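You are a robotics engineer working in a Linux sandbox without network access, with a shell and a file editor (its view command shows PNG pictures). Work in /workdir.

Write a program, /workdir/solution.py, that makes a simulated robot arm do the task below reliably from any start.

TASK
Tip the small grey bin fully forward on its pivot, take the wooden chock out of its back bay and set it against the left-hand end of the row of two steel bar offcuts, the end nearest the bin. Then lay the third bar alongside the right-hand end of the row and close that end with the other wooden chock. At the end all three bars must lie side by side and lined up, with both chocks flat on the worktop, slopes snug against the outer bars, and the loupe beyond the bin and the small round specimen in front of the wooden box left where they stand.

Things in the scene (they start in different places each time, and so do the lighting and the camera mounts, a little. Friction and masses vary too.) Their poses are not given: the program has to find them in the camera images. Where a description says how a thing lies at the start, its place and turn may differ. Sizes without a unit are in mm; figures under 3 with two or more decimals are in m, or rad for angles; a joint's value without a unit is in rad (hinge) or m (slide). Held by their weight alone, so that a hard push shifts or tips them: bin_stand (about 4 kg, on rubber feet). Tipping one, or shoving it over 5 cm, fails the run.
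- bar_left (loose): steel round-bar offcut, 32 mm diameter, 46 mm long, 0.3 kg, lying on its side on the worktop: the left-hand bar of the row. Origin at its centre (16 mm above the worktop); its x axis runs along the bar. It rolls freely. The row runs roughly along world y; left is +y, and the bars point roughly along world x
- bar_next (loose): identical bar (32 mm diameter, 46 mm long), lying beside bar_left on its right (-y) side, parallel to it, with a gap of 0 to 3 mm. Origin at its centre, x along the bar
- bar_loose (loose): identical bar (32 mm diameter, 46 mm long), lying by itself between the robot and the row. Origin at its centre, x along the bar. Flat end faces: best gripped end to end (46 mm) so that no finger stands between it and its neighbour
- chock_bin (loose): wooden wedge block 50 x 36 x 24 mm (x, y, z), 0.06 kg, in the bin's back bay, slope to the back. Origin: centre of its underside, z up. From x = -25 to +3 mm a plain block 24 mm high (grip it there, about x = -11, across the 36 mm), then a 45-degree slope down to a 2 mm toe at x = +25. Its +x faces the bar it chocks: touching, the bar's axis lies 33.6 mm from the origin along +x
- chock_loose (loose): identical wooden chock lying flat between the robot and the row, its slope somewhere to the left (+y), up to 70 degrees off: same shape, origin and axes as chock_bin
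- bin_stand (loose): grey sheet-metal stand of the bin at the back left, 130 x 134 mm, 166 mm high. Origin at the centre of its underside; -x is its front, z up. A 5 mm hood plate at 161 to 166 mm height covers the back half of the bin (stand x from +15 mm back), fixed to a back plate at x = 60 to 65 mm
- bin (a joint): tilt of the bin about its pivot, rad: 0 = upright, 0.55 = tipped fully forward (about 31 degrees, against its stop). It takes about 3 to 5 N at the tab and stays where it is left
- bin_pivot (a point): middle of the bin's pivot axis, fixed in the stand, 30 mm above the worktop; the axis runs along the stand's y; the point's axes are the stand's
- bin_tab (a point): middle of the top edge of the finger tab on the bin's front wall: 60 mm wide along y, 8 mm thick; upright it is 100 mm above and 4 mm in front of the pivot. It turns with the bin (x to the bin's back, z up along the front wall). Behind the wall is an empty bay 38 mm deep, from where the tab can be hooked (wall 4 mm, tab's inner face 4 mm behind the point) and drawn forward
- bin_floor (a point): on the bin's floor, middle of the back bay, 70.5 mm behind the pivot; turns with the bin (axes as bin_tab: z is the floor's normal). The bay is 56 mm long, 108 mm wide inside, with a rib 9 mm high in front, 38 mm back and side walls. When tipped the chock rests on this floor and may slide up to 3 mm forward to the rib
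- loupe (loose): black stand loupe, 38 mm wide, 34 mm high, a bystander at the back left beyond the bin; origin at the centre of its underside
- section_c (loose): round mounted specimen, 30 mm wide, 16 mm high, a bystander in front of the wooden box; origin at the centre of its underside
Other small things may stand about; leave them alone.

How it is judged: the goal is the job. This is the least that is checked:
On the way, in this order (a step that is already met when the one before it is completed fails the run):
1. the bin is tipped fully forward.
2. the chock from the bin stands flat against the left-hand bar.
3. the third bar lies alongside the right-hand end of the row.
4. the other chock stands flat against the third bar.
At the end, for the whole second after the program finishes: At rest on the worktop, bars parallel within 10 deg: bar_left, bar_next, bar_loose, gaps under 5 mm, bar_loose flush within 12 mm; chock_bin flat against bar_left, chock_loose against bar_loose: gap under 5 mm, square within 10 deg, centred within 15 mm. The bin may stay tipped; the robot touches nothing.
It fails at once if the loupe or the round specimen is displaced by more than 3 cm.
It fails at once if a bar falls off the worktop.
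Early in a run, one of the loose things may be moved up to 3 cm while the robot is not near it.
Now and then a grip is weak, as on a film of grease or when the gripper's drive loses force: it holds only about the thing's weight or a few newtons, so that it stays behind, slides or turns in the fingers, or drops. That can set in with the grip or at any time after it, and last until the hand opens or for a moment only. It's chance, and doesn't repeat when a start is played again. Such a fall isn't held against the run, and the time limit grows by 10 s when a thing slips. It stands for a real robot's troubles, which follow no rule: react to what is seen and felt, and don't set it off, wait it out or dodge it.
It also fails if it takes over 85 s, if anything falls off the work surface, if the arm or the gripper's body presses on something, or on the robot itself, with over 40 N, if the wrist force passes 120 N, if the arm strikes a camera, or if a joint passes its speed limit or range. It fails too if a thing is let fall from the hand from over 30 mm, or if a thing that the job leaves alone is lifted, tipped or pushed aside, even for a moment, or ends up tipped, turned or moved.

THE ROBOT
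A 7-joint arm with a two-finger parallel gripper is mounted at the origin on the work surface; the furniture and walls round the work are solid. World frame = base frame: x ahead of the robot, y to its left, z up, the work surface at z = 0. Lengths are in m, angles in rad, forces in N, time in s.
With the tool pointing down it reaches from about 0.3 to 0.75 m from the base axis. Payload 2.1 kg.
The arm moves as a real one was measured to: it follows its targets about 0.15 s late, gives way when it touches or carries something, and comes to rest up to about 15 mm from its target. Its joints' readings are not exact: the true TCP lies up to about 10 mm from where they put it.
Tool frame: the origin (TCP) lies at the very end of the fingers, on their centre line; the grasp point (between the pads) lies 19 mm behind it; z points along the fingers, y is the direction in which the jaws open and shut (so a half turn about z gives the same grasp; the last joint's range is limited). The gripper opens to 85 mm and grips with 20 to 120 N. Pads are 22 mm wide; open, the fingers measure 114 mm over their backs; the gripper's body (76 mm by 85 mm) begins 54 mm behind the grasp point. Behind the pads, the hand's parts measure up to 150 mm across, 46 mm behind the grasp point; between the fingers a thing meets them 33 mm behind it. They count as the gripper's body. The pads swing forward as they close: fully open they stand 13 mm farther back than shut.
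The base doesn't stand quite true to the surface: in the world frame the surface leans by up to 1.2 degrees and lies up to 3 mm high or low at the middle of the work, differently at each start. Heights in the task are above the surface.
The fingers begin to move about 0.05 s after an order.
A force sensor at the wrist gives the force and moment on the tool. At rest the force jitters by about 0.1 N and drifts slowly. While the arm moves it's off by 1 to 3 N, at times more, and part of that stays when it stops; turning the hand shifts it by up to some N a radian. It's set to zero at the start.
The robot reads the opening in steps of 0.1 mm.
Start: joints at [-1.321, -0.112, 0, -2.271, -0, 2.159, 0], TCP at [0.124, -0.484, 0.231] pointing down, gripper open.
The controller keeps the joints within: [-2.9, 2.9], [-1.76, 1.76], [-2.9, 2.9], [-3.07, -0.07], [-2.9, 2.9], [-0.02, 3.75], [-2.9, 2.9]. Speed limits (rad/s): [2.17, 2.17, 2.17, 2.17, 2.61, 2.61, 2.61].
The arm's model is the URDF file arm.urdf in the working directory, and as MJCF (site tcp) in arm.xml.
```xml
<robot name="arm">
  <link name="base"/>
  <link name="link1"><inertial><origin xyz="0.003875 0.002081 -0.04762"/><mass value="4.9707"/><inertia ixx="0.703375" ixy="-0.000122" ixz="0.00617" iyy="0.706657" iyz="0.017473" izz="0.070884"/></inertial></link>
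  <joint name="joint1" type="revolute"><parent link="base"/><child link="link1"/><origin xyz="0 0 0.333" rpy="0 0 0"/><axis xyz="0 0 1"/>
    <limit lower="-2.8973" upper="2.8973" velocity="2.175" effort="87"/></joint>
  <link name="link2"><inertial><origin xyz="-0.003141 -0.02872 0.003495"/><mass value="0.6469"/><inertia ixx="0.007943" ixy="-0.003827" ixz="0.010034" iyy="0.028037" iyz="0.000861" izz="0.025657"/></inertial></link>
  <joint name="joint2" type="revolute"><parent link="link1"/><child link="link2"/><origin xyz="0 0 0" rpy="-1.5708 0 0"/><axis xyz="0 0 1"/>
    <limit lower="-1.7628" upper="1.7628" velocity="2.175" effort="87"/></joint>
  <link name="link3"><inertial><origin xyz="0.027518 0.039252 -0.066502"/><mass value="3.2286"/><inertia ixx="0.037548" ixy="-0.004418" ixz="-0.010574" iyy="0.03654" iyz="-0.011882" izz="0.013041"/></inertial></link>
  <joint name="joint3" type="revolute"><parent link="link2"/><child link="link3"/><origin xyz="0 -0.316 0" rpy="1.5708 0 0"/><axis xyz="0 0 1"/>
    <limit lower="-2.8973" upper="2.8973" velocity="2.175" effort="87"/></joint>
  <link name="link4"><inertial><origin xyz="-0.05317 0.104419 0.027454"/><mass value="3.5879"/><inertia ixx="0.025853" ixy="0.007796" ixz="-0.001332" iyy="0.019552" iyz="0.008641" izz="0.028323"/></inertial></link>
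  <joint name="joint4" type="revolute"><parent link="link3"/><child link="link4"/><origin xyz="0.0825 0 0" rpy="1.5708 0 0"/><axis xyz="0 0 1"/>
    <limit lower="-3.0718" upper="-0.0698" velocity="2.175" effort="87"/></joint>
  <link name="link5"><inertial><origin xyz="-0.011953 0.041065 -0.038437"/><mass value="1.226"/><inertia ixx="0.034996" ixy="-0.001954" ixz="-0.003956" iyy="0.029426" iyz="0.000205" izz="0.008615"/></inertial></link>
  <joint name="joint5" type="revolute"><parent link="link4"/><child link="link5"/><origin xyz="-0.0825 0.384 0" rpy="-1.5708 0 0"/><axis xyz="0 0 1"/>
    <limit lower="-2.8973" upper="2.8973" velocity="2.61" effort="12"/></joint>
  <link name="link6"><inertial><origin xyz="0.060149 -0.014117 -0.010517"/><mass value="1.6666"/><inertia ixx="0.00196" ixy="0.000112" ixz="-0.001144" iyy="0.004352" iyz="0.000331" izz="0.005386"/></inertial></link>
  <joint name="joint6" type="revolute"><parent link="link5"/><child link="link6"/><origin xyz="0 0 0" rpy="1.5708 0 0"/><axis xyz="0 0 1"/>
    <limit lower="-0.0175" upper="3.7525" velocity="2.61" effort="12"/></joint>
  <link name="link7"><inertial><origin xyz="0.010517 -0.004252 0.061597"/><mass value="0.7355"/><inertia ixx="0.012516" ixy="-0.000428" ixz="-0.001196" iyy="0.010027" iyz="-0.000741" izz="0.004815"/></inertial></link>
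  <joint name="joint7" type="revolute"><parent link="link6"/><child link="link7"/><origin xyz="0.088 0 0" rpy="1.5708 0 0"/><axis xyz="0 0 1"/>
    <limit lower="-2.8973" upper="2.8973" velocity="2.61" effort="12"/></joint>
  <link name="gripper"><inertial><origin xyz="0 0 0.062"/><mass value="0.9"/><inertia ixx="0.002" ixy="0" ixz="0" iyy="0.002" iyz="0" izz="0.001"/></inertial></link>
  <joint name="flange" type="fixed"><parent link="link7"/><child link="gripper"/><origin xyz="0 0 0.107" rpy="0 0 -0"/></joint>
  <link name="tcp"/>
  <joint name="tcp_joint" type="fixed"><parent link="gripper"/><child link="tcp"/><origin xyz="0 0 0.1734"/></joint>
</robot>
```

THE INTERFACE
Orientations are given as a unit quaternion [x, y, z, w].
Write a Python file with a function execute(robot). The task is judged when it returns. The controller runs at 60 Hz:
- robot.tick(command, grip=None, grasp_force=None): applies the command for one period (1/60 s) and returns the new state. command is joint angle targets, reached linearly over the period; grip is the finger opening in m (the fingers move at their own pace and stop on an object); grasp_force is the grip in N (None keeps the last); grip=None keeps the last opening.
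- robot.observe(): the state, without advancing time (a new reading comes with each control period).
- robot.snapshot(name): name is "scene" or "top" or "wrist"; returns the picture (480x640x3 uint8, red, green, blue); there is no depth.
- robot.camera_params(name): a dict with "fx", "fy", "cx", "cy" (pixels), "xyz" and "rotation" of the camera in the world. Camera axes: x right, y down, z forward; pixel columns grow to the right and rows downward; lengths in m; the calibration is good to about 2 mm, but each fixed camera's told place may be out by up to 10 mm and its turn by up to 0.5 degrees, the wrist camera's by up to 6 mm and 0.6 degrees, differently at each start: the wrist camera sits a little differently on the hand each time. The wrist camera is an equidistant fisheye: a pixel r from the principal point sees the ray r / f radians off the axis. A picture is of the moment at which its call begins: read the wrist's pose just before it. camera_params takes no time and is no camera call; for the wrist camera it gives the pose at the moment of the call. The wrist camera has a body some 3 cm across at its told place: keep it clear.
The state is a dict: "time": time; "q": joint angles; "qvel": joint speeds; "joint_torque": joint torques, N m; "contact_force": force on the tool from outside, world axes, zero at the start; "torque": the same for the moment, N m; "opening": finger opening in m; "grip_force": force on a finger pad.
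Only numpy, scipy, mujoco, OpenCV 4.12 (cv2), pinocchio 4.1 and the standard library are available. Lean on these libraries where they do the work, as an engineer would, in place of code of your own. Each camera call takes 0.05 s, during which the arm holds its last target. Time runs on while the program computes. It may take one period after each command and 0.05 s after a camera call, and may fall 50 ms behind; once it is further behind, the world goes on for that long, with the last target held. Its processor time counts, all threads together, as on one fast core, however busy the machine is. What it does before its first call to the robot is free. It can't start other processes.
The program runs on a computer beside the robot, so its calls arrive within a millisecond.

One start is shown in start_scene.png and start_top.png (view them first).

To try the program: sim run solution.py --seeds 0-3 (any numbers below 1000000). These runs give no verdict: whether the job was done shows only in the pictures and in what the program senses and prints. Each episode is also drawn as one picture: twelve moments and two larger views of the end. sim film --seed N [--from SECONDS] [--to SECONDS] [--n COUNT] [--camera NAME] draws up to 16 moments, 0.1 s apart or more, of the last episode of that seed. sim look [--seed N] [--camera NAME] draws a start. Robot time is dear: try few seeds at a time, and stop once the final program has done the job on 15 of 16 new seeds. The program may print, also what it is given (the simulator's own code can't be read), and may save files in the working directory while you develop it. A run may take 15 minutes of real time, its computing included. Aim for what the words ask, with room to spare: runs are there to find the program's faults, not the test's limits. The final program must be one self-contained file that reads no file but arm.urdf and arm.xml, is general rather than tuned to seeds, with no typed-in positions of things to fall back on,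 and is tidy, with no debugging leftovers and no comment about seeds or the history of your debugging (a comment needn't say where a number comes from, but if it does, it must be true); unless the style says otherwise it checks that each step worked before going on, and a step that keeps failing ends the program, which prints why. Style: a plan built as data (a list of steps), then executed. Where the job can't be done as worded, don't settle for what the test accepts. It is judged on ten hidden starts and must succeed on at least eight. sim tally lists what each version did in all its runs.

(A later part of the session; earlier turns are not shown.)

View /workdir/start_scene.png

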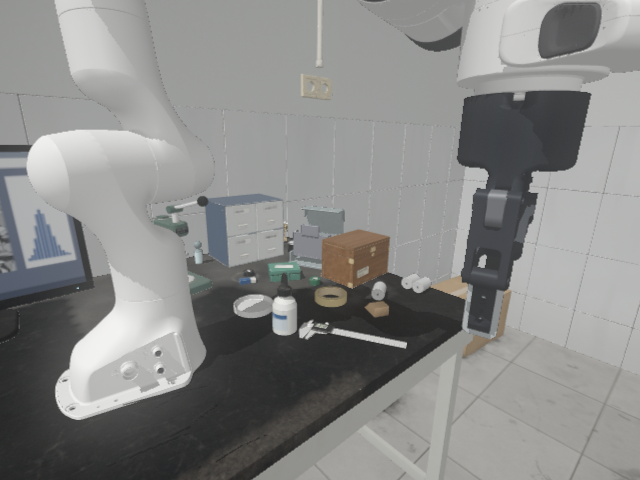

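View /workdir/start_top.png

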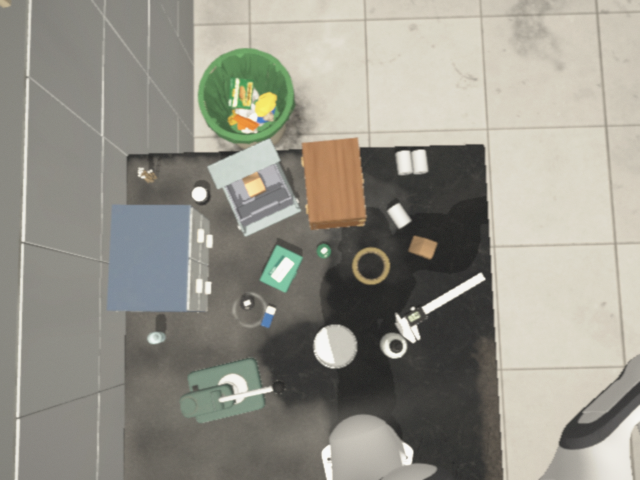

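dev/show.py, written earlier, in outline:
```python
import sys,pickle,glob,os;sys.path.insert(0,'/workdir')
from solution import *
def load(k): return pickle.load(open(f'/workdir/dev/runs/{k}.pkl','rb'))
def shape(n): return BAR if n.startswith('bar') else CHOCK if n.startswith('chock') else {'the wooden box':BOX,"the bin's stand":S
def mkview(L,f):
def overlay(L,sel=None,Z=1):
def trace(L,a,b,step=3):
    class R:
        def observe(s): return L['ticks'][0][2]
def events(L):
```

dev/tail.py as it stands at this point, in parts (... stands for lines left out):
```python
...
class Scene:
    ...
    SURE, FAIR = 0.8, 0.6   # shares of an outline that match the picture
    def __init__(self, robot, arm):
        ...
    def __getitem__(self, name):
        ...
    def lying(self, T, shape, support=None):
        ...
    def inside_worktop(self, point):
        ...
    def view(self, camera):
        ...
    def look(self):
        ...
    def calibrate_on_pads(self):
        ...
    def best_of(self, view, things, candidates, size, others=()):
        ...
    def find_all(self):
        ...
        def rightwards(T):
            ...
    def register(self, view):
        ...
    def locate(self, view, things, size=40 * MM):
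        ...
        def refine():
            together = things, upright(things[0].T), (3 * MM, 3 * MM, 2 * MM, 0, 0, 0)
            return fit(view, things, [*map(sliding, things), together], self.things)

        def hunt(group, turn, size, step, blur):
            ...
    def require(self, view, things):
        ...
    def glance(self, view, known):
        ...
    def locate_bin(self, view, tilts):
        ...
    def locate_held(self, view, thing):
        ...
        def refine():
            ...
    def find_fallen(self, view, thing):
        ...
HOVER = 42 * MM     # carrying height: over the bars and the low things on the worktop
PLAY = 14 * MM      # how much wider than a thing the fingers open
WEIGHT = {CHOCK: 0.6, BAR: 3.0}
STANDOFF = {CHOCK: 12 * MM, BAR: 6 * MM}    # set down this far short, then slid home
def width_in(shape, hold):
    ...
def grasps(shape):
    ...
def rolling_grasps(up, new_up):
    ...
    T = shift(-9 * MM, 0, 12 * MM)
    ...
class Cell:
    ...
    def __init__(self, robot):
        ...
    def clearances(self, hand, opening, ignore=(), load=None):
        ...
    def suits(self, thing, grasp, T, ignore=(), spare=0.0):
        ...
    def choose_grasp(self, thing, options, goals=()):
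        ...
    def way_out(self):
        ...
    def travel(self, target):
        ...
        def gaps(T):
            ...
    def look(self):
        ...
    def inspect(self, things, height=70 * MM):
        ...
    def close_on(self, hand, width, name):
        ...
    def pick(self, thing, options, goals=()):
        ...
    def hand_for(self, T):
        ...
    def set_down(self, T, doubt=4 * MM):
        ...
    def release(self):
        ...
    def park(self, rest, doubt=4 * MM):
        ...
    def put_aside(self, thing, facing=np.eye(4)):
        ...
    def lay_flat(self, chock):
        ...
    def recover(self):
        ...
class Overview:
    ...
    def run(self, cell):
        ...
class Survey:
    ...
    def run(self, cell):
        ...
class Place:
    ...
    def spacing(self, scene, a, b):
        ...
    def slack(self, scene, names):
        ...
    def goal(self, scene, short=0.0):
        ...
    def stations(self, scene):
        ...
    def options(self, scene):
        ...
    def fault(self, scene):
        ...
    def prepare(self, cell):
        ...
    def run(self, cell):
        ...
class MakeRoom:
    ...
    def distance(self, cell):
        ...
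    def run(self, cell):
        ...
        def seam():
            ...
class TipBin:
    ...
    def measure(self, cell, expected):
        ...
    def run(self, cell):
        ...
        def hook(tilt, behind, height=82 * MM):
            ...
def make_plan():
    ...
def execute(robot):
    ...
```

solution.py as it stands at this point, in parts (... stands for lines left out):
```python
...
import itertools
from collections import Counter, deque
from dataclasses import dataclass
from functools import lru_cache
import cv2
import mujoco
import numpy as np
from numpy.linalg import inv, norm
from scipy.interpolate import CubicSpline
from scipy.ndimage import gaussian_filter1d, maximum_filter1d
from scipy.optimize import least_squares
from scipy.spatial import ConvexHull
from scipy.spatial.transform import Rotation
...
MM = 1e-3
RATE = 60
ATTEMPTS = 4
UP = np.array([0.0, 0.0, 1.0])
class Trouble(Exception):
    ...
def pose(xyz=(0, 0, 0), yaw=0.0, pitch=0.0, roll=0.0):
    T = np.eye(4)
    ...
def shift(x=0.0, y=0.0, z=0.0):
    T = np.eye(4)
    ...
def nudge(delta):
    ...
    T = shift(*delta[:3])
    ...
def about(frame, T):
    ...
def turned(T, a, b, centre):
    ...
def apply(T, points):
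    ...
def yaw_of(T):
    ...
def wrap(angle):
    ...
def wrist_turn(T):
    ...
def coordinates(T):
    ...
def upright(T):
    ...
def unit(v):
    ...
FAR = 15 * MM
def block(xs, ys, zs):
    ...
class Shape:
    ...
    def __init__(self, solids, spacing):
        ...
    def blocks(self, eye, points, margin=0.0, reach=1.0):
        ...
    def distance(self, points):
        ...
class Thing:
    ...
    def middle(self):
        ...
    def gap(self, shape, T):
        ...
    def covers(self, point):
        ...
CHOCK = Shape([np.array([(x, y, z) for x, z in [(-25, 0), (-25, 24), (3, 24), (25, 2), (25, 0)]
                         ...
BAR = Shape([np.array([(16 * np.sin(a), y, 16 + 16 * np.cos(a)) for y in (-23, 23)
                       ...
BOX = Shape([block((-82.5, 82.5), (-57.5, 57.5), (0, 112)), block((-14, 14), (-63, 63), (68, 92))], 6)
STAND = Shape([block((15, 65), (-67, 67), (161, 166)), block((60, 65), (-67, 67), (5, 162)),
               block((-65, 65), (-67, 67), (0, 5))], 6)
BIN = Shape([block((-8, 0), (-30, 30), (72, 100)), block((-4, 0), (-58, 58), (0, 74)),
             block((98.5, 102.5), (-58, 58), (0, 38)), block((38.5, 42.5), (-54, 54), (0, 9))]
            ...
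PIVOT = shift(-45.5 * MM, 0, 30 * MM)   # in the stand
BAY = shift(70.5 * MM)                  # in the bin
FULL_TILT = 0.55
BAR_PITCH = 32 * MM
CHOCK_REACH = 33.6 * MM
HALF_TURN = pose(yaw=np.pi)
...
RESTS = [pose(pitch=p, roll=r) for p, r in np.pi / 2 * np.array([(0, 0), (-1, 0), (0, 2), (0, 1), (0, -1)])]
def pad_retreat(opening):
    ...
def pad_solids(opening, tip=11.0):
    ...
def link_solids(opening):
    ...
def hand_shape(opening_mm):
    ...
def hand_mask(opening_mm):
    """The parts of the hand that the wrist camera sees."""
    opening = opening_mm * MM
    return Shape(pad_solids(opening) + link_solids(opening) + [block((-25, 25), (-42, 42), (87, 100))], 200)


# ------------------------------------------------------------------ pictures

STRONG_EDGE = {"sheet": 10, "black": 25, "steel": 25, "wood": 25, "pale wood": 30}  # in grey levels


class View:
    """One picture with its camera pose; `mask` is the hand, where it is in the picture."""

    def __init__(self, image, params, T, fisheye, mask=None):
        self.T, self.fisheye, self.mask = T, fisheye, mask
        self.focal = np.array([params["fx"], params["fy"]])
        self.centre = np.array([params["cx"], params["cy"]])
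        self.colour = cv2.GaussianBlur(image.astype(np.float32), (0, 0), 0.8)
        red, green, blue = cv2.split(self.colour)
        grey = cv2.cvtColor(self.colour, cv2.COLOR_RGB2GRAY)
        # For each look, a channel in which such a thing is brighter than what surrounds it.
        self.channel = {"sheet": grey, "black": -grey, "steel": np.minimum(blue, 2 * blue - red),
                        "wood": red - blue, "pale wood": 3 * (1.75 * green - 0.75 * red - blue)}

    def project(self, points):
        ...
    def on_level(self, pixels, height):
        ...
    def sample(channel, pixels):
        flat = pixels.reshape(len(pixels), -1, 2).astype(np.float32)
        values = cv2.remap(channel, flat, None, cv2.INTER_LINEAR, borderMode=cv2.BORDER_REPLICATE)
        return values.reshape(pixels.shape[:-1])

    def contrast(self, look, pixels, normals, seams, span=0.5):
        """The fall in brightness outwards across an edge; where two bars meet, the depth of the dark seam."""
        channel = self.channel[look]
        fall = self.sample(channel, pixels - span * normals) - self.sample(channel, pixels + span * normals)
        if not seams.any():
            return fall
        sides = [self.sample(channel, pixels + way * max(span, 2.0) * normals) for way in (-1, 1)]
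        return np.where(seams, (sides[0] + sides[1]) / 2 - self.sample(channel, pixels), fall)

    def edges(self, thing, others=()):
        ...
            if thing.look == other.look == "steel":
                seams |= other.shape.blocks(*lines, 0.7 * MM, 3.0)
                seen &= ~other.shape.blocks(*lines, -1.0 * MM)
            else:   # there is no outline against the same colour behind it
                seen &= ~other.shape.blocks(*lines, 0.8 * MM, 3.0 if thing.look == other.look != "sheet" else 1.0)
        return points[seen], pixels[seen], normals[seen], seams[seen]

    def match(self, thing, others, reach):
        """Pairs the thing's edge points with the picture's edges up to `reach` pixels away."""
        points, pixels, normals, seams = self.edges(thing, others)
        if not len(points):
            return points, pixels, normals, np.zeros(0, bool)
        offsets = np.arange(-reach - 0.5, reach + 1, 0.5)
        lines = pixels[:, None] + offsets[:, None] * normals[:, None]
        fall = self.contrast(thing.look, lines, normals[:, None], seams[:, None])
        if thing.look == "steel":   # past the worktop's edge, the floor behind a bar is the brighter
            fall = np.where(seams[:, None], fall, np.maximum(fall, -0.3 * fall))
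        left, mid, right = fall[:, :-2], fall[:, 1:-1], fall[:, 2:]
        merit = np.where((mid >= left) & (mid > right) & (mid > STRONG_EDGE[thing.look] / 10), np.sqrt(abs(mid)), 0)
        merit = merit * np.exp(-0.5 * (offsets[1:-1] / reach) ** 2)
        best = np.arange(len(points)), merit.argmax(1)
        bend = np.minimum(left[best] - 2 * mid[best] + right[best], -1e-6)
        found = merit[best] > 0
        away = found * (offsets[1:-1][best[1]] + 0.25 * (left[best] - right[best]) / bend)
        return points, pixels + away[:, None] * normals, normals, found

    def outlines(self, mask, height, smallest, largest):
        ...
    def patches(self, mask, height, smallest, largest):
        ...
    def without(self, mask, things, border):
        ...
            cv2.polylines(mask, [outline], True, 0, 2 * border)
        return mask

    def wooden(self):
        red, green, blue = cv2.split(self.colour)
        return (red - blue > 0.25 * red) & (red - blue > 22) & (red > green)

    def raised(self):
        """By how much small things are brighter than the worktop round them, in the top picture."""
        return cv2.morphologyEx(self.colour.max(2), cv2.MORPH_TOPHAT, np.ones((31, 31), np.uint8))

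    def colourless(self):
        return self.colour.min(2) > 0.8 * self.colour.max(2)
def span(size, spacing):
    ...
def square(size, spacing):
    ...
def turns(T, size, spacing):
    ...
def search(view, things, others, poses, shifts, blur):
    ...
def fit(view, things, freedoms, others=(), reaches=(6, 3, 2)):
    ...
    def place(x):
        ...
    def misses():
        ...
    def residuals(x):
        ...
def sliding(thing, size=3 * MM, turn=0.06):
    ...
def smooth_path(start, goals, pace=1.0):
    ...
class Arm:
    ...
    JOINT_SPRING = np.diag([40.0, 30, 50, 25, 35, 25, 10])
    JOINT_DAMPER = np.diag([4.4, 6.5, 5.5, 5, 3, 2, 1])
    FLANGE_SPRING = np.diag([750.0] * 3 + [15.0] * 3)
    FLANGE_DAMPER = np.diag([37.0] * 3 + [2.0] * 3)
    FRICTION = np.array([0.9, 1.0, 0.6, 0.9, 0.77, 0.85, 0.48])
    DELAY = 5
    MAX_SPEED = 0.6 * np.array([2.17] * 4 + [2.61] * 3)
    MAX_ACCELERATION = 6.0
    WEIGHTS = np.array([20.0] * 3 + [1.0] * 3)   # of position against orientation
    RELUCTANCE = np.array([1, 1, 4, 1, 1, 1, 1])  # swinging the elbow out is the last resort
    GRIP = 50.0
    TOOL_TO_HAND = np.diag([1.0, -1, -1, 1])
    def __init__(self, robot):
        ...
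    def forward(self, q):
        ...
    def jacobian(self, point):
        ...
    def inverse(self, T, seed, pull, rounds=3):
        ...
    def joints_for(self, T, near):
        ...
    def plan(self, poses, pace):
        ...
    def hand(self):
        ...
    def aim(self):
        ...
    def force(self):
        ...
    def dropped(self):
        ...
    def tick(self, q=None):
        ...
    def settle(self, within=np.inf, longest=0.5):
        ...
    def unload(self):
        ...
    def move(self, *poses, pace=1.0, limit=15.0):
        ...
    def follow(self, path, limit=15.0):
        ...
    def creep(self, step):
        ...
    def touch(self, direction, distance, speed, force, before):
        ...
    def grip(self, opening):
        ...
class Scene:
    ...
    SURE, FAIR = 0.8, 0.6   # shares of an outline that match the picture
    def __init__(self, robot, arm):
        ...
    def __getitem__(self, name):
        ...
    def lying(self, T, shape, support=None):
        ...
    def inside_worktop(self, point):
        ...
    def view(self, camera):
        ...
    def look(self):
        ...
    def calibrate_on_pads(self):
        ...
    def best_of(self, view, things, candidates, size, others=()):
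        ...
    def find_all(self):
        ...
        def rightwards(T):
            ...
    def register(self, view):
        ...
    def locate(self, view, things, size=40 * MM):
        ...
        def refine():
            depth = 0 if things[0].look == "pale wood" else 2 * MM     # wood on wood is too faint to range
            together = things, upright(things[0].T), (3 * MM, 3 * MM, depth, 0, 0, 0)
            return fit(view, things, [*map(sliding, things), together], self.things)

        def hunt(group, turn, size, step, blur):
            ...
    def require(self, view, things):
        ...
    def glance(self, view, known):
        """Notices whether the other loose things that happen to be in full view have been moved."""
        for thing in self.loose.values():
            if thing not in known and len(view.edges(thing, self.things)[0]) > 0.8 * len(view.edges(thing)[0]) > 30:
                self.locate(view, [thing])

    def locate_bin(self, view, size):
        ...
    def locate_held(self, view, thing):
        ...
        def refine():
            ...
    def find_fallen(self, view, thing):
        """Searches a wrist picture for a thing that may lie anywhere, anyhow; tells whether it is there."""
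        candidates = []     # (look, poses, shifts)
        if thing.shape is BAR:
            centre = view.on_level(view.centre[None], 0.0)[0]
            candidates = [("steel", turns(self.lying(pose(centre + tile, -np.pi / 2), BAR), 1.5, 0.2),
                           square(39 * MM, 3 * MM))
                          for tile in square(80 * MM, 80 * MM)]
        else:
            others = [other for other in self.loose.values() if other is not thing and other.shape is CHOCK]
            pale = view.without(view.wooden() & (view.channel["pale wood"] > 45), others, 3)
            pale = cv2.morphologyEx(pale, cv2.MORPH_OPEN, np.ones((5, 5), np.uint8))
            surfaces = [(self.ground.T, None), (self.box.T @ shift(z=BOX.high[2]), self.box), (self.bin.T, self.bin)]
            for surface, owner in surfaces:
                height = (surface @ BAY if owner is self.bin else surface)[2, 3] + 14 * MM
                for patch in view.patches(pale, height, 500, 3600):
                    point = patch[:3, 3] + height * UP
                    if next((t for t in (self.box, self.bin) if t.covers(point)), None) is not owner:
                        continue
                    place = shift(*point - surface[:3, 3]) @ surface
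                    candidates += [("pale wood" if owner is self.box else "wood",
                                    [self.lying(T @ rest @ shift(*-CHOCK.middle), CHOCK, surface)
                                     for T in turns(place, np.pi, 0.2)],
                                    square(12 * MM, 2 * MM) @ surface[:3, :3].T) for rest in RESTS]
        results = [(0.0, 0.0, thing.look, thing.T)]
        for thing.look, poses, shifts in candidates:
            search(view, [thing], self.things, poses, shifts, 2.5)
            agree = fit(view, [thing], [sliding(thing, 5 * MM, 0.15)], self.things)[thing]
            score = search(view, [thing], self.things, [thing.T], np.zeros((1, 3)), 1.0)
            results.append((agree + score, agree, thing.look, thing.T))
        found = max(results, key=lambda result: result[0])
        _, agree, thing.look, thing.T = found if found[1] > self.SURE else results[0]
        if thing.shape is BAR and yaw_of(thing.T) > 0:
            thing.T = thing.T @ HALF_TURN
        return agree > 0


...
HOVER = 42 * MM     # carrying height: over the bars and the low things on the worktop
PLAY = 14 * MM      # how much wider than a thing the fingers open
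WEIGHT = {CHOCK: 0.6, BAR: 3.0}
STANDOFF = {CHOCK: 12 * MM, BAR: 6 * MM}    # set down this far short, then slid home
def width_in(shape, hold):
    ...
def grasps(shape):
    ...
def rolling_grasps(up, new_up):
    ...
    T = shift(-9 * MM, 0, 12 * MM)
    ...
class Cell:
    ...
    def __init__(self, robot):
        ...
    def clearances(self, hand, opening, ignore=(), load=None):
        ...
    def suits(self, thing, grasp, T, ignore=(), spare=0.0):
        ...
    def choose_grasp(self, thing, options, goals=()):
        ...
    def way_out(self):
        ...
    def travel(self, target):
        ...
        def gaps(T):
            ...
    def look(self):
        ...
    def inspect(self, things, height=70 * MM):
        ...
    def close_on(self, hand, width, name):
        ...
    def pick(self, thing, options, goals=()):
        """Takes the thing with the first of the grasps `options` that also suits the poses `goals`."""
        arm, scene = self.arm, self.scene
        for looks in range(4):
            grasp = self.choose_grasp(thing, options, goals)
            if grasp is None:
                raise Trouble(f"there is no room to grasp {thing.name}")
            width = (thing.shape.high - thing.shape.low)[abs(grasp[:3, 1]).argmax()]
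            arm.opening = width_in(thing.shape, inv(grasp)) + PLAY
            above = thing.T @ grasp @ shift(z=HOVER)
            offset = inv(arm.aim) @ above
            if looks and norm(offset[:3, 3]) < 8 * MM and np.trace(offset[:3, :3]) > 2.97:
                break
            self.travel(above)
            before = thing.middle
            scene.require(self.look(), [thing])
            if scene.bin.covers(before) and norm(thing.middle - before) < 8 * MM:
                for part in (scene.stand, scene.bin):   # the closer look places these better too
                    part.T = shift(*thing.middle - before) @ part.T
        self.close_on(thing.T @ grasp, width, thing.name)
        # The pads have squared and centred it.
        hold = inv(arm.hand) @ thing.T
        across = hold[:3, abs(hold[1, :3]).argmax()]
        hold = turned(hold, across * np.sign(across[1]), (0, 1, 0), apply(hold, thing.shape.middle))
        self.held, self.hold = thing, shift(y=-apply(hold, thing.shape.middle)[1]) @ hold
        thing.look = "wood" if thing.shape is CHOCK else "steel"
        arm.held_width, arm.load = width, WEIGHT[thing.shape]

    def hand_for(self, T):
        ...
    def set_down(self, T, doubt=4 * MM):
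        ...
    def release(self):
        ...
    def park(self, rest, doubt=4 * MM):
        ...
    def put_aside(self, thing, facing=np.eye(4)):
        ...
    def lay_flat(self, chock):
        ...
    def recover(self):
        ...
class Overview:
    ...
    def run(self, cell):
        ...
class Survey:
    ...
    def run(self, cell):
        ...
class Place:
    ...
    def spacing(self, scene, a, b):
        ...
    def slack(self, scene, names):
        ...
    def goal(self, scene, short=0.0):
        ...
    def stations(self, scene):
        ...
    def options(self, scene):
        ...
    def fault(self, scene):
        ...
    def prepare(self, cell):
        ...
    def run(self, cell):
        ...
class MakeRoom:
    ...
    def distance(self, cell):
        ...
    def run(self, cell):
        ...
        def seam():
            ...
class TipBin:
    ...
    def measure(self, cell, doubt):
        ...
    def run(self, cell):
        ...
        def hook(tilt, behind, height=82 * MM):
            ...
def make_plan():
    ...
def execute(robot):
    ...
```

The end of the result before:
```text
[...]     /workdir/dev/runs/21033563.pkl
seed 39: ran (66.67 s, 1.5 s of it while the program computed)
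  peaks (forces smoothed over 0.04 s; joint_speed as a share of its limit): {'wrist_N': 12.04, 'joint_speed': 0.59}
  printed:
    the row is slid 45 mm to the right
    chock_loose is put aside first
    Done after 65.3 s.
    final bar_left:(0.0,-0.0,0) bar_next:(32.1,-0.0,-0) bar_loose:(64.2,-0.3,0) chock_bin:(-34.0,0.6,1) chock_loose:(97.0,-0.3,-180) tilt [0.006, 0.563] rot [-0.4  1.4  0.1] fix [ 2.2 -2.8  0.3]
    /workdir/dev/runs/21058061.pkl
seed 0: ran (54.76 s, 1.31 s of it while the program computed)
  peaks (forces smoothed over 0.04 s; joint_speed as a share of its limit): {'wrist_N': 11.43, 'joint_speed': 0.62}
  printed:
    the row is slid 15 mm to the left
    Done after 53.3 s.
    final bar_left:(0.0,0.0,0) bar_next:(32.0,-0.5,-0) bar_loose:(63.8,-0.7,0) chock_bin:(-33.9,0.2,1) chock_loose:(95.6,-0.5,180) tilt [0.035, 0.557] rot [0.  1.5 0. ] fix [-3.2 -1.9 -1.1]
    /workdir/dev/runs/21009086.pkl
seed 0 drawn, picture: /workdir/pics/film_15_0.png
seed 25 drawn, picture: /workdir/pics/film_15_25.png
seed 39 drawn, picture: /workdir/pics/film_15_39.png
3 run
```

```bash
cd /workdir && python3 dev/show.py 20766344 f | awk '$1>=8' | cut -c1-170 | grep -n "" | awk 'NR<200' | tail -90; python3 dev/show.py 20766344 o 1 9 10 11 12 13 14 15 16 17
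```

View /workdir/dev/a.png

View /workdir/pics/film_15_39.png

```text
1:8 hock_bin [559.7 232.5  66.8] [ 11.9 -32.    0.9] 0.23|
2:8 hock_bin [557.7 238.3  67.5] [ 11.3 -32.    1.2] 0.92|
3:9 hock_bin [573.8 -58.3  -1.7] [-50.6   1.3   0.8] 0.97|
4:9 hock_bin [568.9 -44.5  23.7] [ -81.9  -88.5 -152.4] 0.79|
5:9 hock_bin [565.6 -48.8  22.6] [ -49.8    1.3 -179.2] 0.88|
6:9 hock_bin [549.2 -54.7  16.5] [135.9  -1.2  89.1] 0.71|
7:9 hock_bin [577.4 -58.1  16.3] [ 13.2  -0.1 -88.5] 0.47|
8:9 hock_bin [333.5  26.4   1.5] [122.3  -1.4  -0.6] 0.29|
9:9 hock_bin [345.5  31.1  26.6] [-81.9 -88.5  55. ] 0.37|
10:9 hock_bin [332.7  26.8  25.5] [-123.7    1.2  179. ] 0.32|
11:9 hock_bin [343.6  26.9  19.5] [-129.3    1.    88.9] 0.49|
12:9 hock_bin [345.7  36.5  19.7] [104.6  -1.5 -90.2] 0.40|
13:9 hock_bin [369.5  37.7   1.7] [-90.1   1.5  -0.2] 0.26|
14:9 hock_bin [369.   60.2  27.3] [-81.9 -88.5 160.1] 0.30|
15:9 hock_bin [371.7  34.6  25.6] [ -20.3    0.7 -178.6] 0.30|
16:9 hock_bin [361.3  40.3  19.8] [115.7  -1.5  89.5] 0.34|
17:9 hock_bin [372.7  25.3  19.3] [-43.9   1.2 -89.1] 0.40|
18:9 hock_bin [674.5 166.    3.9] [-16.7   0.6   1.4] 0.41|
19:9 hock_bin [668.  174.8  29.2] [ -81.9  -88.5 -143.3] 0.39|
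20:9 hock_bin [675.3 167.3  28. ] [ -79.8    1.5 -179.9] 0.41|
21:9 hock_bin [680.7 164.7  21.9] [-91.9   1.5  89.7] 0.50|
22:9 hock_bin [658. 165.  22.] [-87.    1.5 -90.1] 0.48|
23:9 hock_bin [548.4   4.3 112.1] [-56.5   1.4   0.7] 0.71|
24:9 hock_bin [539.8  15.8 137.5] [ -81.9  -88.5 -157.2] 0.70|
25:9 hock_bin [550.    3.2 136.1] [127.1  -1.4 179.3] 0.63|
26:9 hock_bin [550.4  -4.6 129.9] [-113.2    1.3   89.2] 0.43|
27:9 hock_bin [535.   10.9 130.4] [-149.1    0.6  -91.4] 0.50|
28:10 ck_loose [461.2 -86.5  -3.2] [25.5 -0.5  1.5] 1.00|
29:11 hock_bin [573.8 -58.3  -1.7] [-50.6   1.3   0.8] 0.00|
30:11 hock_bin [568.7 -66.3  -1.9] [-50.6   1.3   0.8] 0.00|
31:11 hock_bin [570.3 -19.4  -0.6] [-56.8   1.4   0.7] 0.02|
32:12 hock_bin [344.3  39.7   1.8] [70.8 -1.4  0.7] 0.33|
33:12 hock_bin [362.2  30.5  26.5] [-81.9 -88.5 -42.6] 0.30|
34:12 hock_bin [371.7  31.2  25.5] [ -35.2    1.1 -178.9] 0.41|
35:12 hock_bin [351.7  29.1  19.5] [-175.    -0.1   88.5] 0.34|
36:12 hock_bin [347.3  48.3  20.1] [-160.9    0.3  -91.5] 0.29|
37:12 hock_bin [549.4   2.6 112.1] [-56.7   1.4   0.7] 0.72|
38:12 hock_bin [550.    2.4 137.1] [-81.9 -88.5  26.1] 0.62|
39:12 hock_bin [549.8   1.8 136.1] [ -56.5    1.4 -179.3] 0.66|
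40:12 hock_bin [543.   24.7 130.7] [34.6 -0.7 91.4] 0.64|
41:12 hock_bin [556.8   5.2 130.1] [ 34.8  -0.7 -88.6] 0.57|
42:13 hock_bin [363.   39.1   1.7] [-34.4   1.    1.1] 0.28|
43:13 hock_bin [358.8  46.6  27. ] [ -81.9  -88.5 -164.9] 0.39|
44:13 hock_bin [359.1  36.9  25.7] [158.1  -0.8 178.7] 0.19|
45:13 hock_bin [343.8  49.3  20.1] [22.2 -0.4 91.5] 0.23|
46:13 hock_bin [349.1  47.8  20. ] [-162.1    0.3  -91.5] 0.22|
47:13 hock_bin [549.8   1.8 112.1] [-59.7   1.4   0.6] 0.61|
48:13 hock_bin [552.9  13.6 137.4] [-81.9 -88.5 123.1] 0.54|
49:13 hock_bin [550.3   1.5 136.1] [ -56.6    1.4 -179.3] 0.59|
50:13 hock_bin [555.5  -2.4 129.9] [-98.4   1.5  89.6] 0.59|
51:13 hock_bin [537.3  -6.6 129.9] [-57.5   1.4 -89.4] 0.52|
52:14 hock_bin [548.6 -19.6  -0.5] [34.5 -0.7  1.4] 0.33|
53:14 hock_bin [559.8  -5.2  24.8] [-81.9 -88.5 150.6] 0.00|
54:14 hock_bin [549.5 -20.6  23.4] [-147.4    0.6  178.6] 0.27|
55:14 hock_bin [558.6 -31.3  17.1] [-148.4    0.6   88.6] 0.40|
56:14 hock_bin [541.3  -3.9  17.9] [-149.     0.6  -91.4] 0.00|
57:14 hock_bin [370.2  11.3   1. ] [35.3 -0.7  1.4] 0.29|
58:14 hock_bin [361.3  11.9  26. ] [ -81.9  -88.5 -150.2] 0.40|
59:14 hock_bin [372.7  15.7  25.1] [  45.7   -0.9 -178.8] 0.46|
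60:14 hock_bin [364.7  11.8  19. ] [23.4 -0.4 91.5] 0.39|
61:14 hock_bin [349.9  14.1  19.1] [176.1  -0.3 -91.5] 0.54|
62:14 hock_bin [678.3 142.9   3.3] [-100.9    1.5   -0.5] 0.26|
63:14 hock_bin [683.6 139.1  28.2] [-81.9 -88.5 -82.8] 0.38|
64:14 hock_bin [694.8 149.6  27.4] [ -78.9    1.5 -179.9] 0.28|
65:14 hock_bin [688.9 147.1  21.4] [-83.9   1.5  89.9] 0.47|
66:14 hock_bin [681.7 157.8  21.7] [159.8  -0.7 -91.4] 0.49|
67:14 hock_bin [549.5   4.3 112.1] [-56.2   1.4   0.7] 0.81|
68:14 hock_bin [552.1  -1.5 137. ] [-81.9 -88.5  25.2] 0.66|
69:14 hock_bin [541.7   0.8 136.1] [-146.3    0.7  178.6] 0.53|
70:14 hock_bin [559.5   2.  130. ] [-79.7   1.5  90.1] 0.50|
71:14 hock_bin [530.5  17.4 130.6] [-145.3    0.7  -91.4] 0.50|
72:15 bar_left [ 582.5 -107.7   -3.6] [-94.9   1.5  -0.3] 0.76|
73:15 bar_left [ 582.5 -107.9   -3.8] [-94.8   1.5  -0.3] 0.78|
74:15 bar_left [ 582.7 -108.4   -4.1] [-96.8   1.5  -0.4] 0.79|
75:15 ck_loose [461.4 -86.9  -3.2] [25.6 -0.5  1.5] 1.00|
76:16 hock_bin [547.7   2.8 112.1] [-56.8   1.4   0.7] 0.54|
77:16 hock_bin [547.6   2.8 112.1] [-56.8   1.4   0.7] 0.56|
78:16 hock_bin [547.6   2.8 112.1] [-57.    1.4   0.7] 0.55|
79:17 hock_bin [574.9 -28.5  -0.9] [33.1 -0.7  1.4] 0.96|
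80:17 hock_bin [555.7 -29.8  24.2] [-81.9 -88.5 -92.9] 0.68|
81:17 hock_bin [563.2  -9.4  23.7] [-149.     0.6  178.6] 0.00|
82:17 hock_bin [568.7 -19.6  17.4] [35.7 -0.7 91.4] 0.96|
83:17 hock_bin [546.7 -31.5  17.2] [-55.1   1.4 -89.3] 0.62|
84:17 hock_bin [549.    3.6 112.1] [-56.1   1.4   0.7] 0.78|
85:17 hock_bin [553.7  -0.2 137. ] [-81.9 -88.5  30.5] 0.56|
86:17 hock_bin [551.9  -0.7 136. ] [ -54.7    1.4 -179.3] 0.53|
87:17 hock_bin [554.3   2.6 130.1] [-87.1   1.5  89.9] 0.48|
88:17 hock_bin [544.8  -5.5 129.9] [-55.5   1.4 -89.3] 0.51|
89:18 bar_left [ 582.2 -107.9   -3.3] [-95.4   1.5  -0.4] 0.93|
90:18 ck_loose [461.4 -87.   -2.5] [25.4 -0.5  1.5] 1.00|
```

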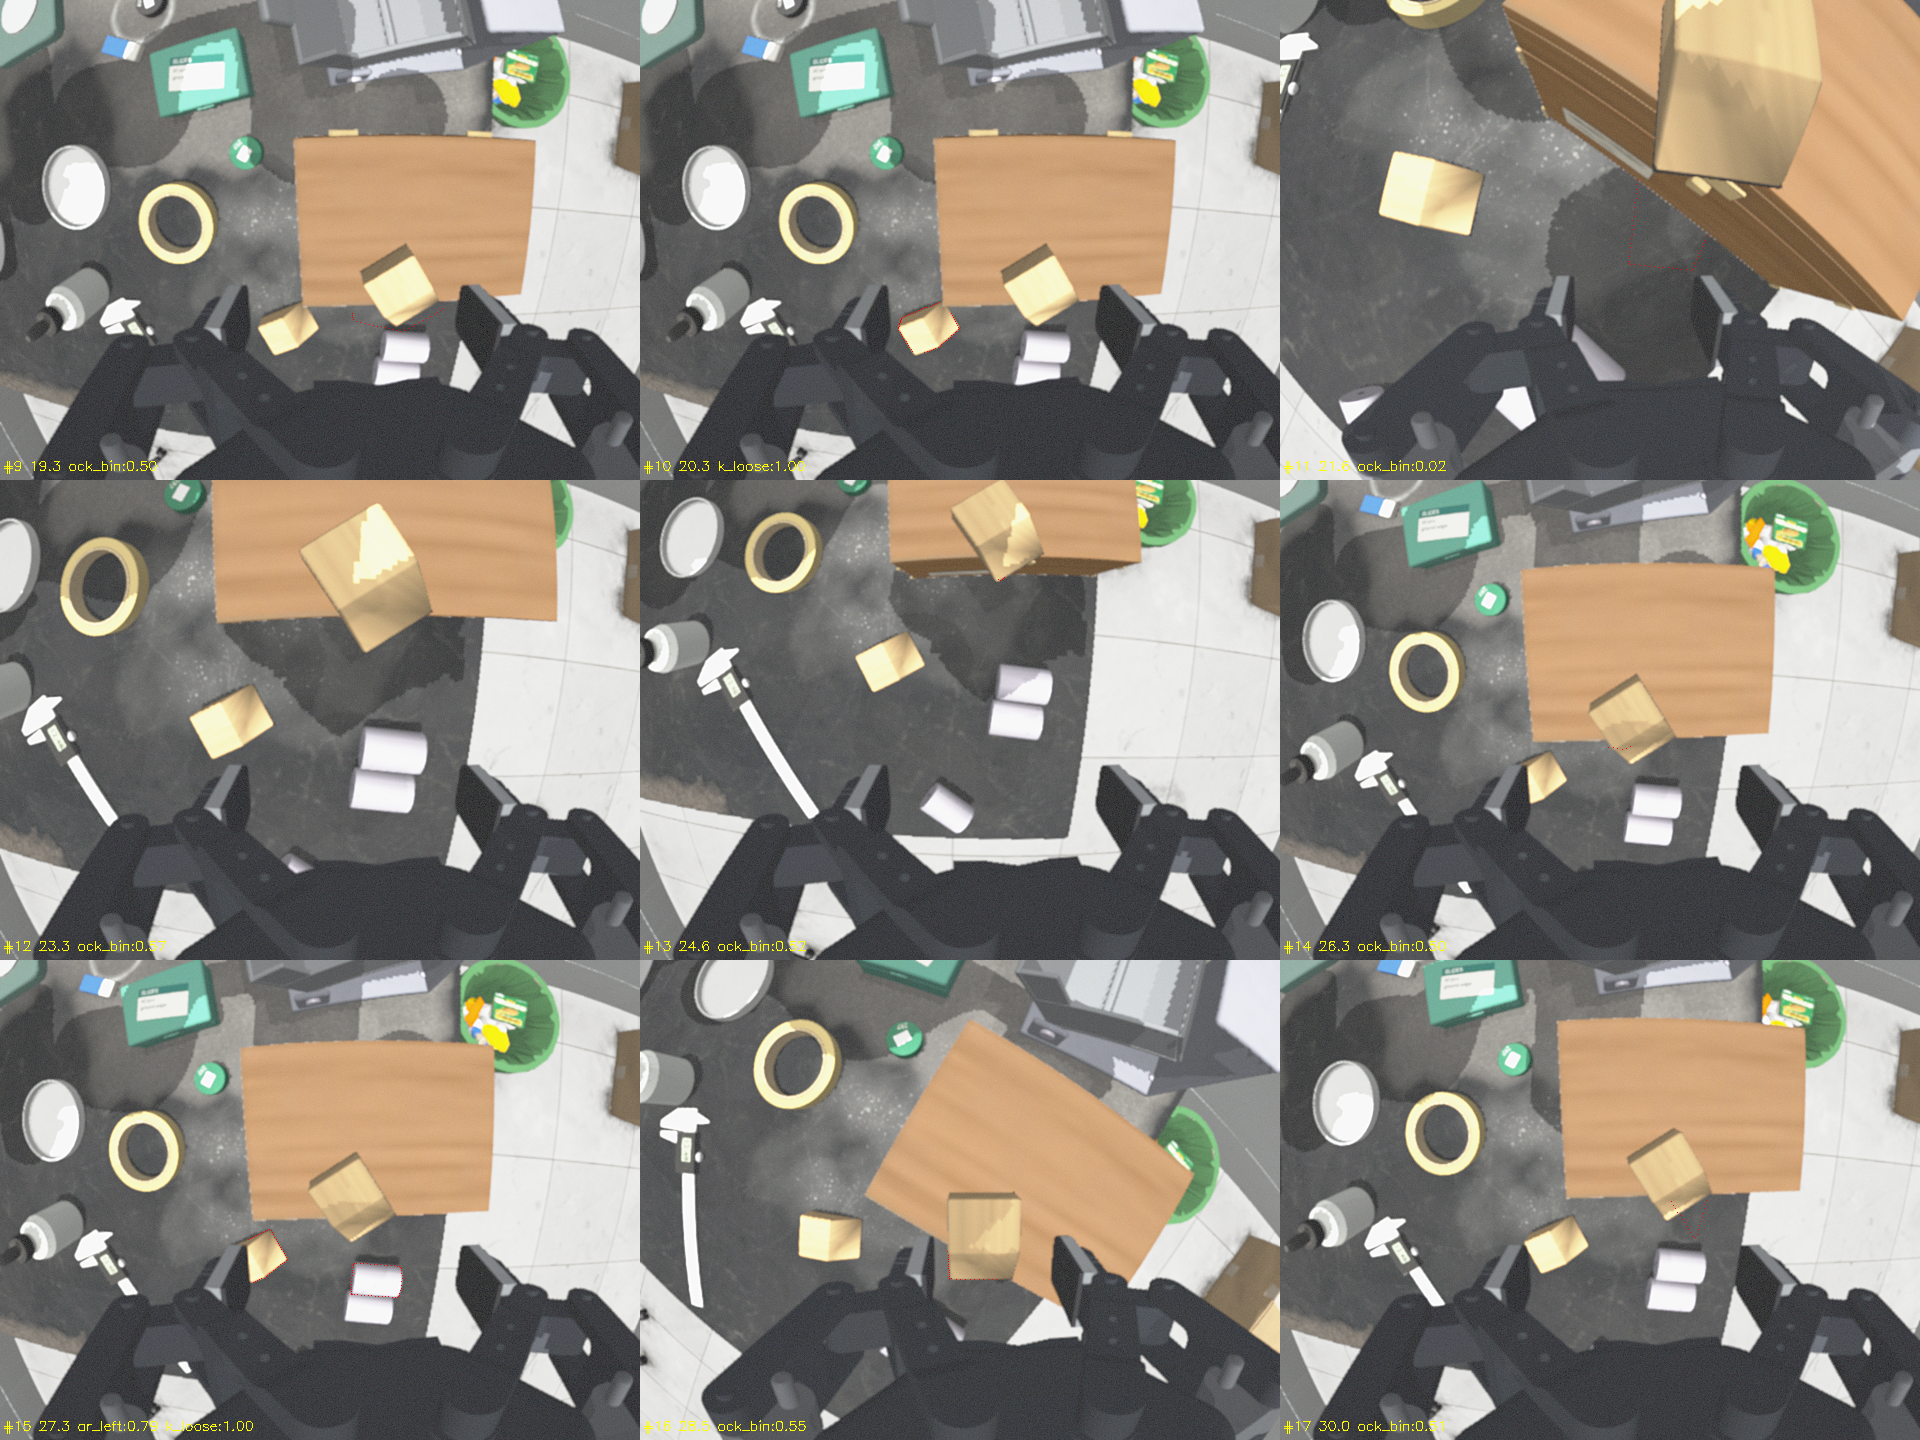

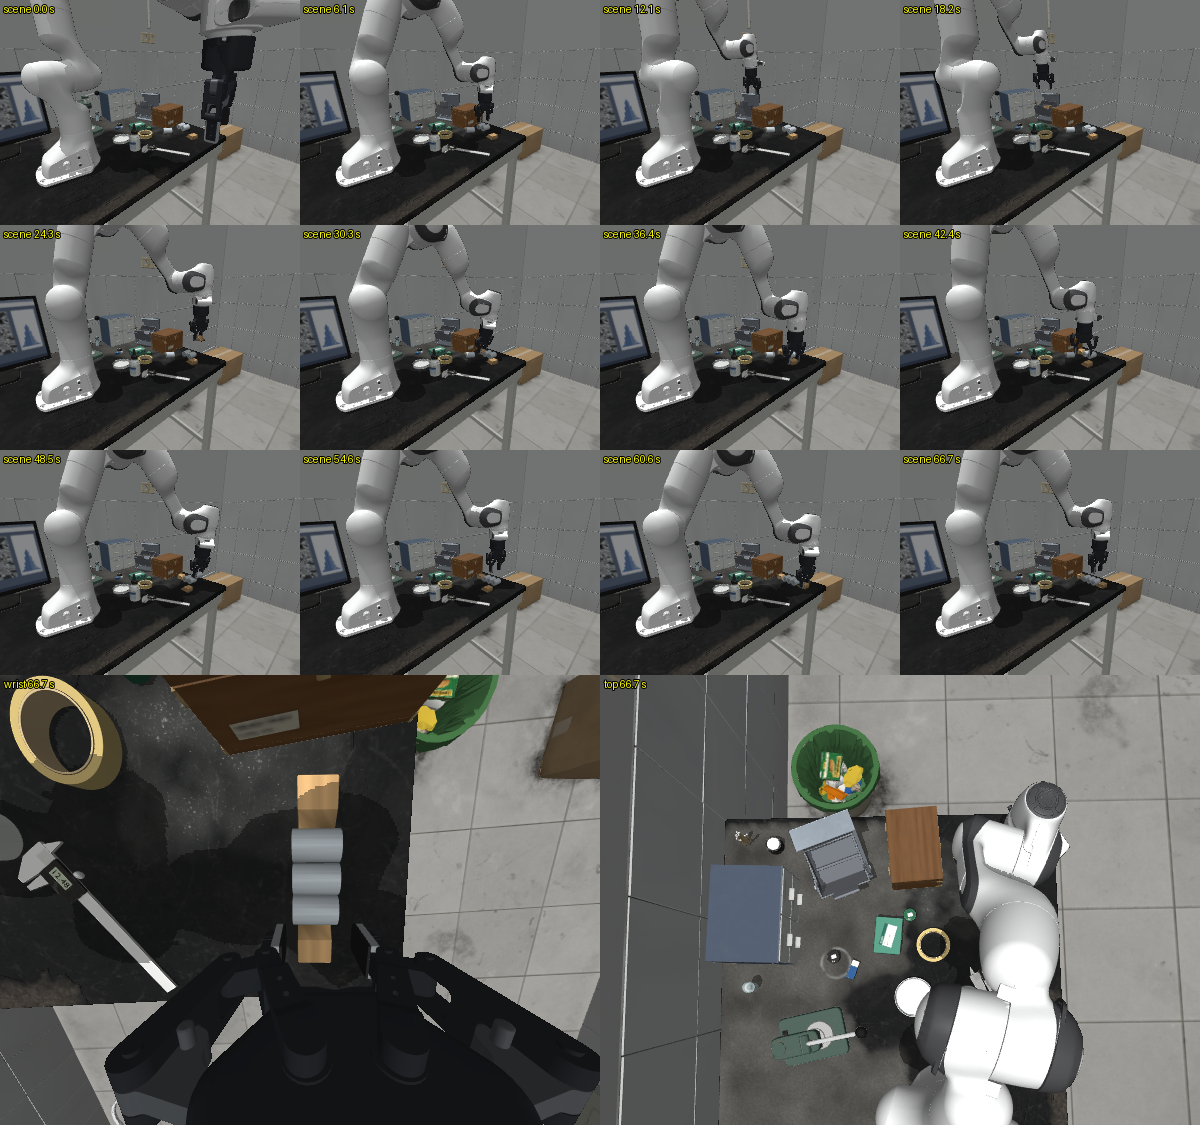

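```bash
cd /workdir && cat > dev/t10.py <<'E'
import sys;sys.path.insert(0,'/workdir/dev')
from show import *
L=load('20766344');rows=[]
for k in (9,12,16):
    f=[f for f in L['fits'] if f['shot']==k and f['names']==['chock_bin'] and abs(f['poses']['chock_bin'][2,3]-.112)<.002][0]
    v=mkview(L,f);t=Thing('c',CHOCK,f['poses']['chock_bin'],'pale wood')
    c=v.project(t.middle).astype(int);r,g,b=cv2.split(v.colour)
    hue=600*((g-b)-.5*(r-b))/(r+25)
    ims=[]
    for im in (v.colour[...,::-1],np.dstack([v.channel['pale wood']*1.5+60]*3),np.dstack([hue*3+60]*3)):
        im=np.clip(im,0,255).astype(np.uint8);x0,y0=c[0]-80,max(c[1]-80,0);o=cv2.resize(im[y0:y0+160,x0:x0+160],None,fx=3,fy=3,interpolation=cv2.INTER_CUBIC)
        for p in v.edges(t)[1]: cv2.circle(o,tuple((((p-(x0,y0))+.5)*3-.5).round().astype(int)),1,(0,0,255),-1)
        ims.append(o)
    rows.append(np.hstack(ims))
cv2.imwrite('dev/a.png',np.vstack(rows))
E
python3 dev/t10.py
```

View /workdir/dev/a.png

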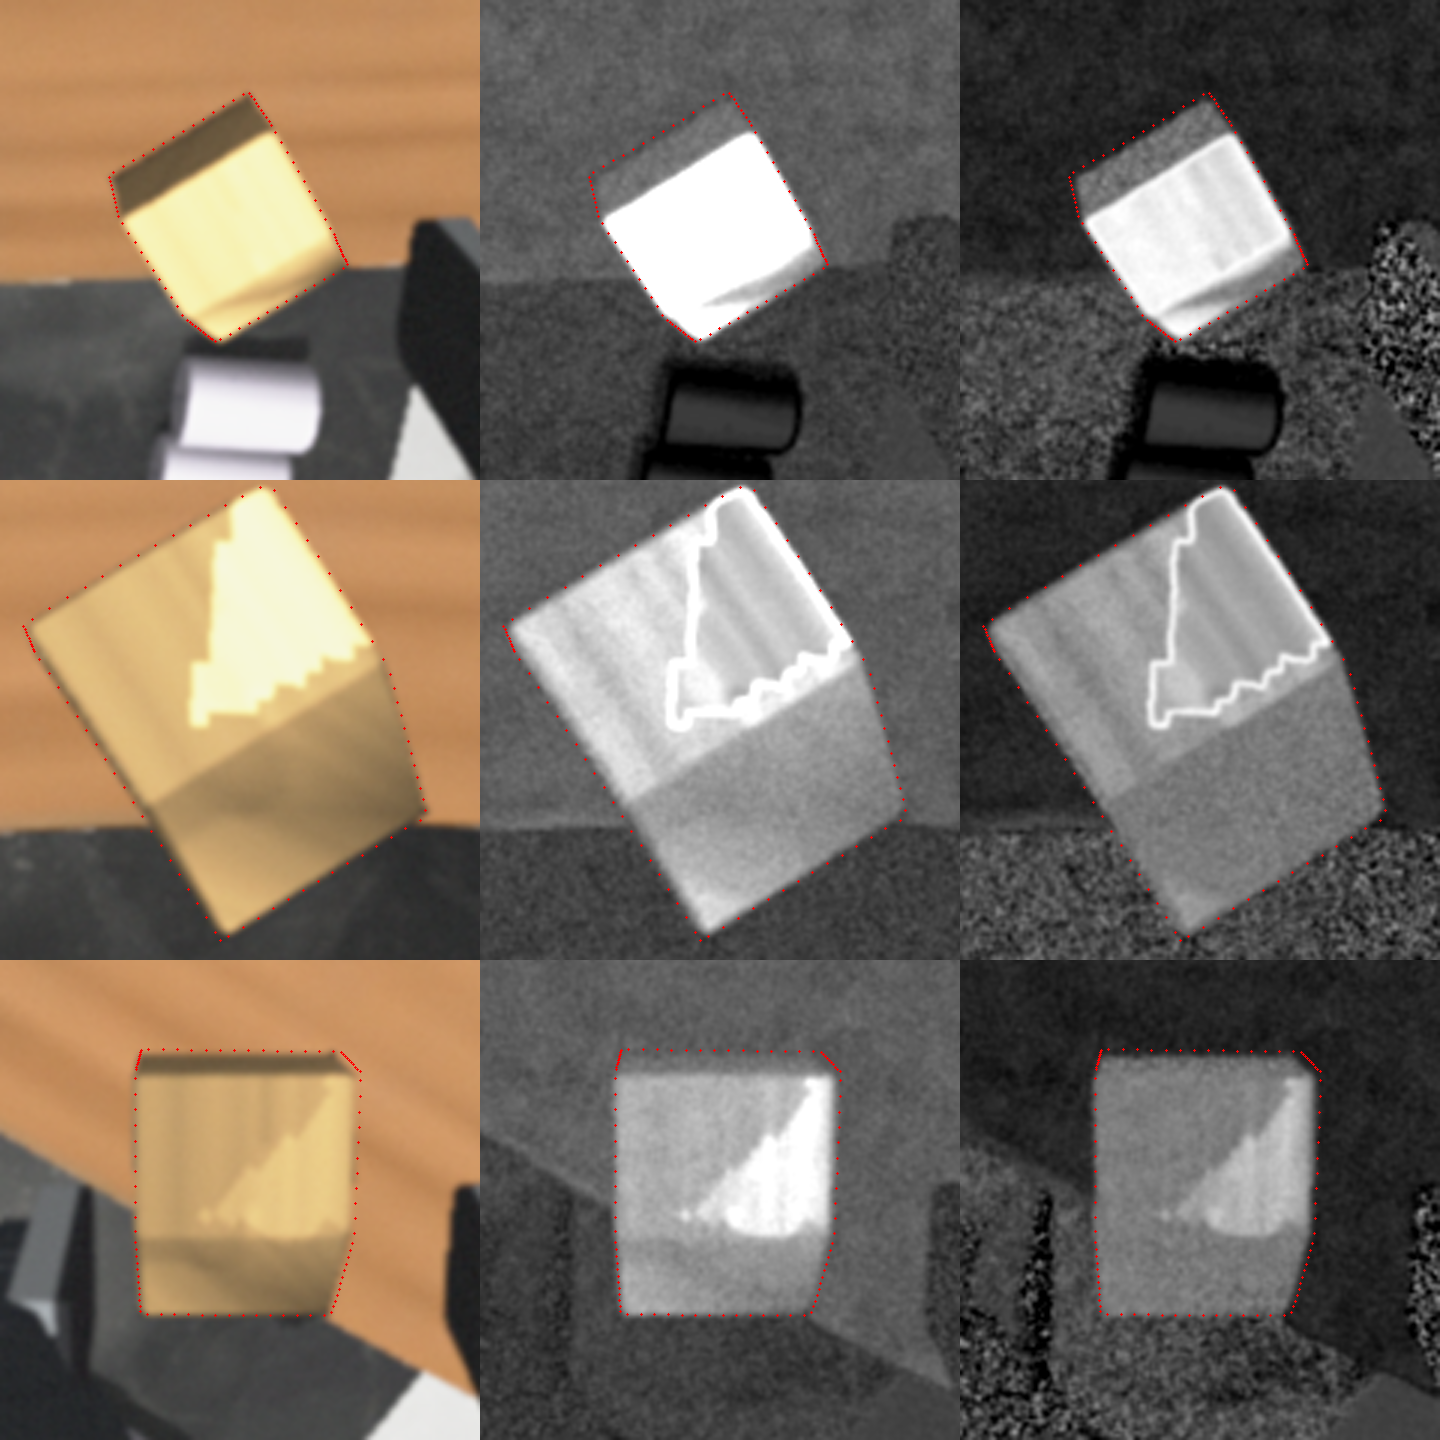

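```bash
cd /workdir && python3 - <<'E'
s=open('solution.py').read()
def rep(a,b):
    global s
    assert s.count(a)==1,(s.count(a),a)
    s=s.replace(a,b)
rep('''"pale wood": 30}''','''"wood on wood": 30}''')
rep('''        self.channel = {"sheet": grey, "black": -grey, "steel": np.minimum(blue, 2 * blue - red),
                        "wood": red - blue, "pale wood": 3 * (1.75 * green - 0.75 * red - blue)}
''','''        self.channel = {"sheet": grey, "black": -grey, "steel": np.minimum(blue, 2 * blue - red), "wood": red - blue}
''')
rep('''        red, green, blue = cv2.split(self.colour)
        grey =''','''        red, _, blue = cv2.split(self.colour)
        grey =''')
rep('''        return values.reshape(pixels.shape[:-1])
''','''        return values.reshape(pixels.shape[:-1] + channel.shape[2:])
''')
rep('''        channel = self.channel[look]
        fall = self.sample(channel, pixels - span * normals) - self.sample(channel, pixels + span * normals)
''','''        channel = self.channel.get(look, self.colour)
        fall = self.sample(channel, pixels - span * normals) - self.sample(channel, pixels + span * normals)
        if look == "wood on wood":      # neither side is always the brighter: any change of colour counts
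            return norm(fall, axis=-1)
''')
rep('''    def raised(self):''','''    def pale(self):
        """Where the wood is yellower than that of the box."""
        return self.wooden() & (self.colour @ np.float32([-0.75, 1.75, -1]) > 15)

    def raised(self):''')
rep('''view.without(view.wooden() & (view.channel["pale wood"] > 45), others, 3)''','''view.without(view.pale(), others, 3)''')
rep('''("pale wood" if owner''','''("wood on wood" if owner''')
rep('''            depth = 0 if things[0].look == "pale wood" else 2 * MM     # wood on wood is too faint to range
            together = things, upright(things[0].T), (3 * MM, 3 * MM, depth, 0, 0, 0)
''','''            together = things, upright(things[0].T), (3 * MM, 3 * MM, 2 * MM, 0, 0, 0)
''')
rep('''            score = search(view, [thing], self.things, [thing.T], np.zeros((1, 3)), 1.0)
            results.append((agree + score, agree, thing.look, thing.T))
''','''            agree *= min(1, view.exposed(thing, self.things) / 0.75)
            score = search(view, [thing], self.things, [thing.T], np.zeros((1, 3)), 1.0)
            results.append((agree + score, agree, thing.look, thing.T))
''')
rep('''    def match(self, thing''','''    def exposed(self, thing, others):
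        """The share of the thing's outline that the others leave in view."""
        return len(self.edges(thing, others)[0]) / max(len(self.edges(thing)[0]), 38)

    def match(self, thing''')
rep('''            if thing not in known and len(view.edges(thing, self.things)[0]) > 0.8 * len(view.edges(thing)[0]) > 30:''','''            if thing not in known and view.exposed(thing, self.things) > 0.8:''')
rep('''            if scene.bin.covers(before) and norm(thing.middle - before) < 8 * MM:
                for part in (scene.stand, scene.bin):   # the closer look places these better too
                    part.T = shift(*thing.middle - before) @ part.T
''','''            for support in ([scene.bin, scene.stand], [scene.box]):     # the closer look places these better too
                if support[0].covers(before) and norm(thing.middle - before) < 8 * MM:
                    for part in support:
                        part.T = shift(*thing.middle - before) @ part.T
''')
open('solution.py','w').write(s)
E
cat > dev/t11.py <<'E'
import sys,time;sys.path.insert(0,'/workdir/dev')
from show import *
L=load('20766344')
for k in (9,12,13,14,16,17):
    f=[f for f in L['fits'] if f['shot']==k][0];v=mkview(L,f)
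    sc=Scene(None,None)
    for t in sc.things: t.T=f['poses'].get(t.name,t.T)
    sc.ground.T=sc['chock_loose'].T.copy()
    c=sc['chock_bin'];t0=time.process_time();r=sc.find_fallen(v,c);dt=time.process_time()-t0
    print(k,r,f'{dt:.2f}',c.look,c.T[:3,3]*1e3,np.degrees(coordinates(c.T)[3:]),end=' ')
    if r: print(sc.locate(v,[c]),c.T[:3,3]*1e3,fit(v,[c],[sliding(c)],sc.things)[c])
    else: print()
E
python3 dev/t11.py
```

```text
9 True 3.96 wood on wood [548.6   4.1 112.1] [-56.    1.4   0.7] [] [549.2   3.1 110.3] 0.9864864864864865
12 False 1.51 wood [344.3  39.7   1.8] [70.8 -1.4  0.7] 
13 False 1.53 wood [363.   39.1   1.7] [-34.4   1.    1.1] 
14 False 2.88 wood [548.6 -19.6  -0.5] [34.5 -0.7  1.4] 
16 False 1.82 wood [547.7   2.8 112.1] [-56.8   1.4   0.7] 
17 True 1.99 wood on wood [549.3   3.3 112.1] [-55.9   1.4   0.7] [] [549.7   2.8 109.9] 0.9315068493150684
```

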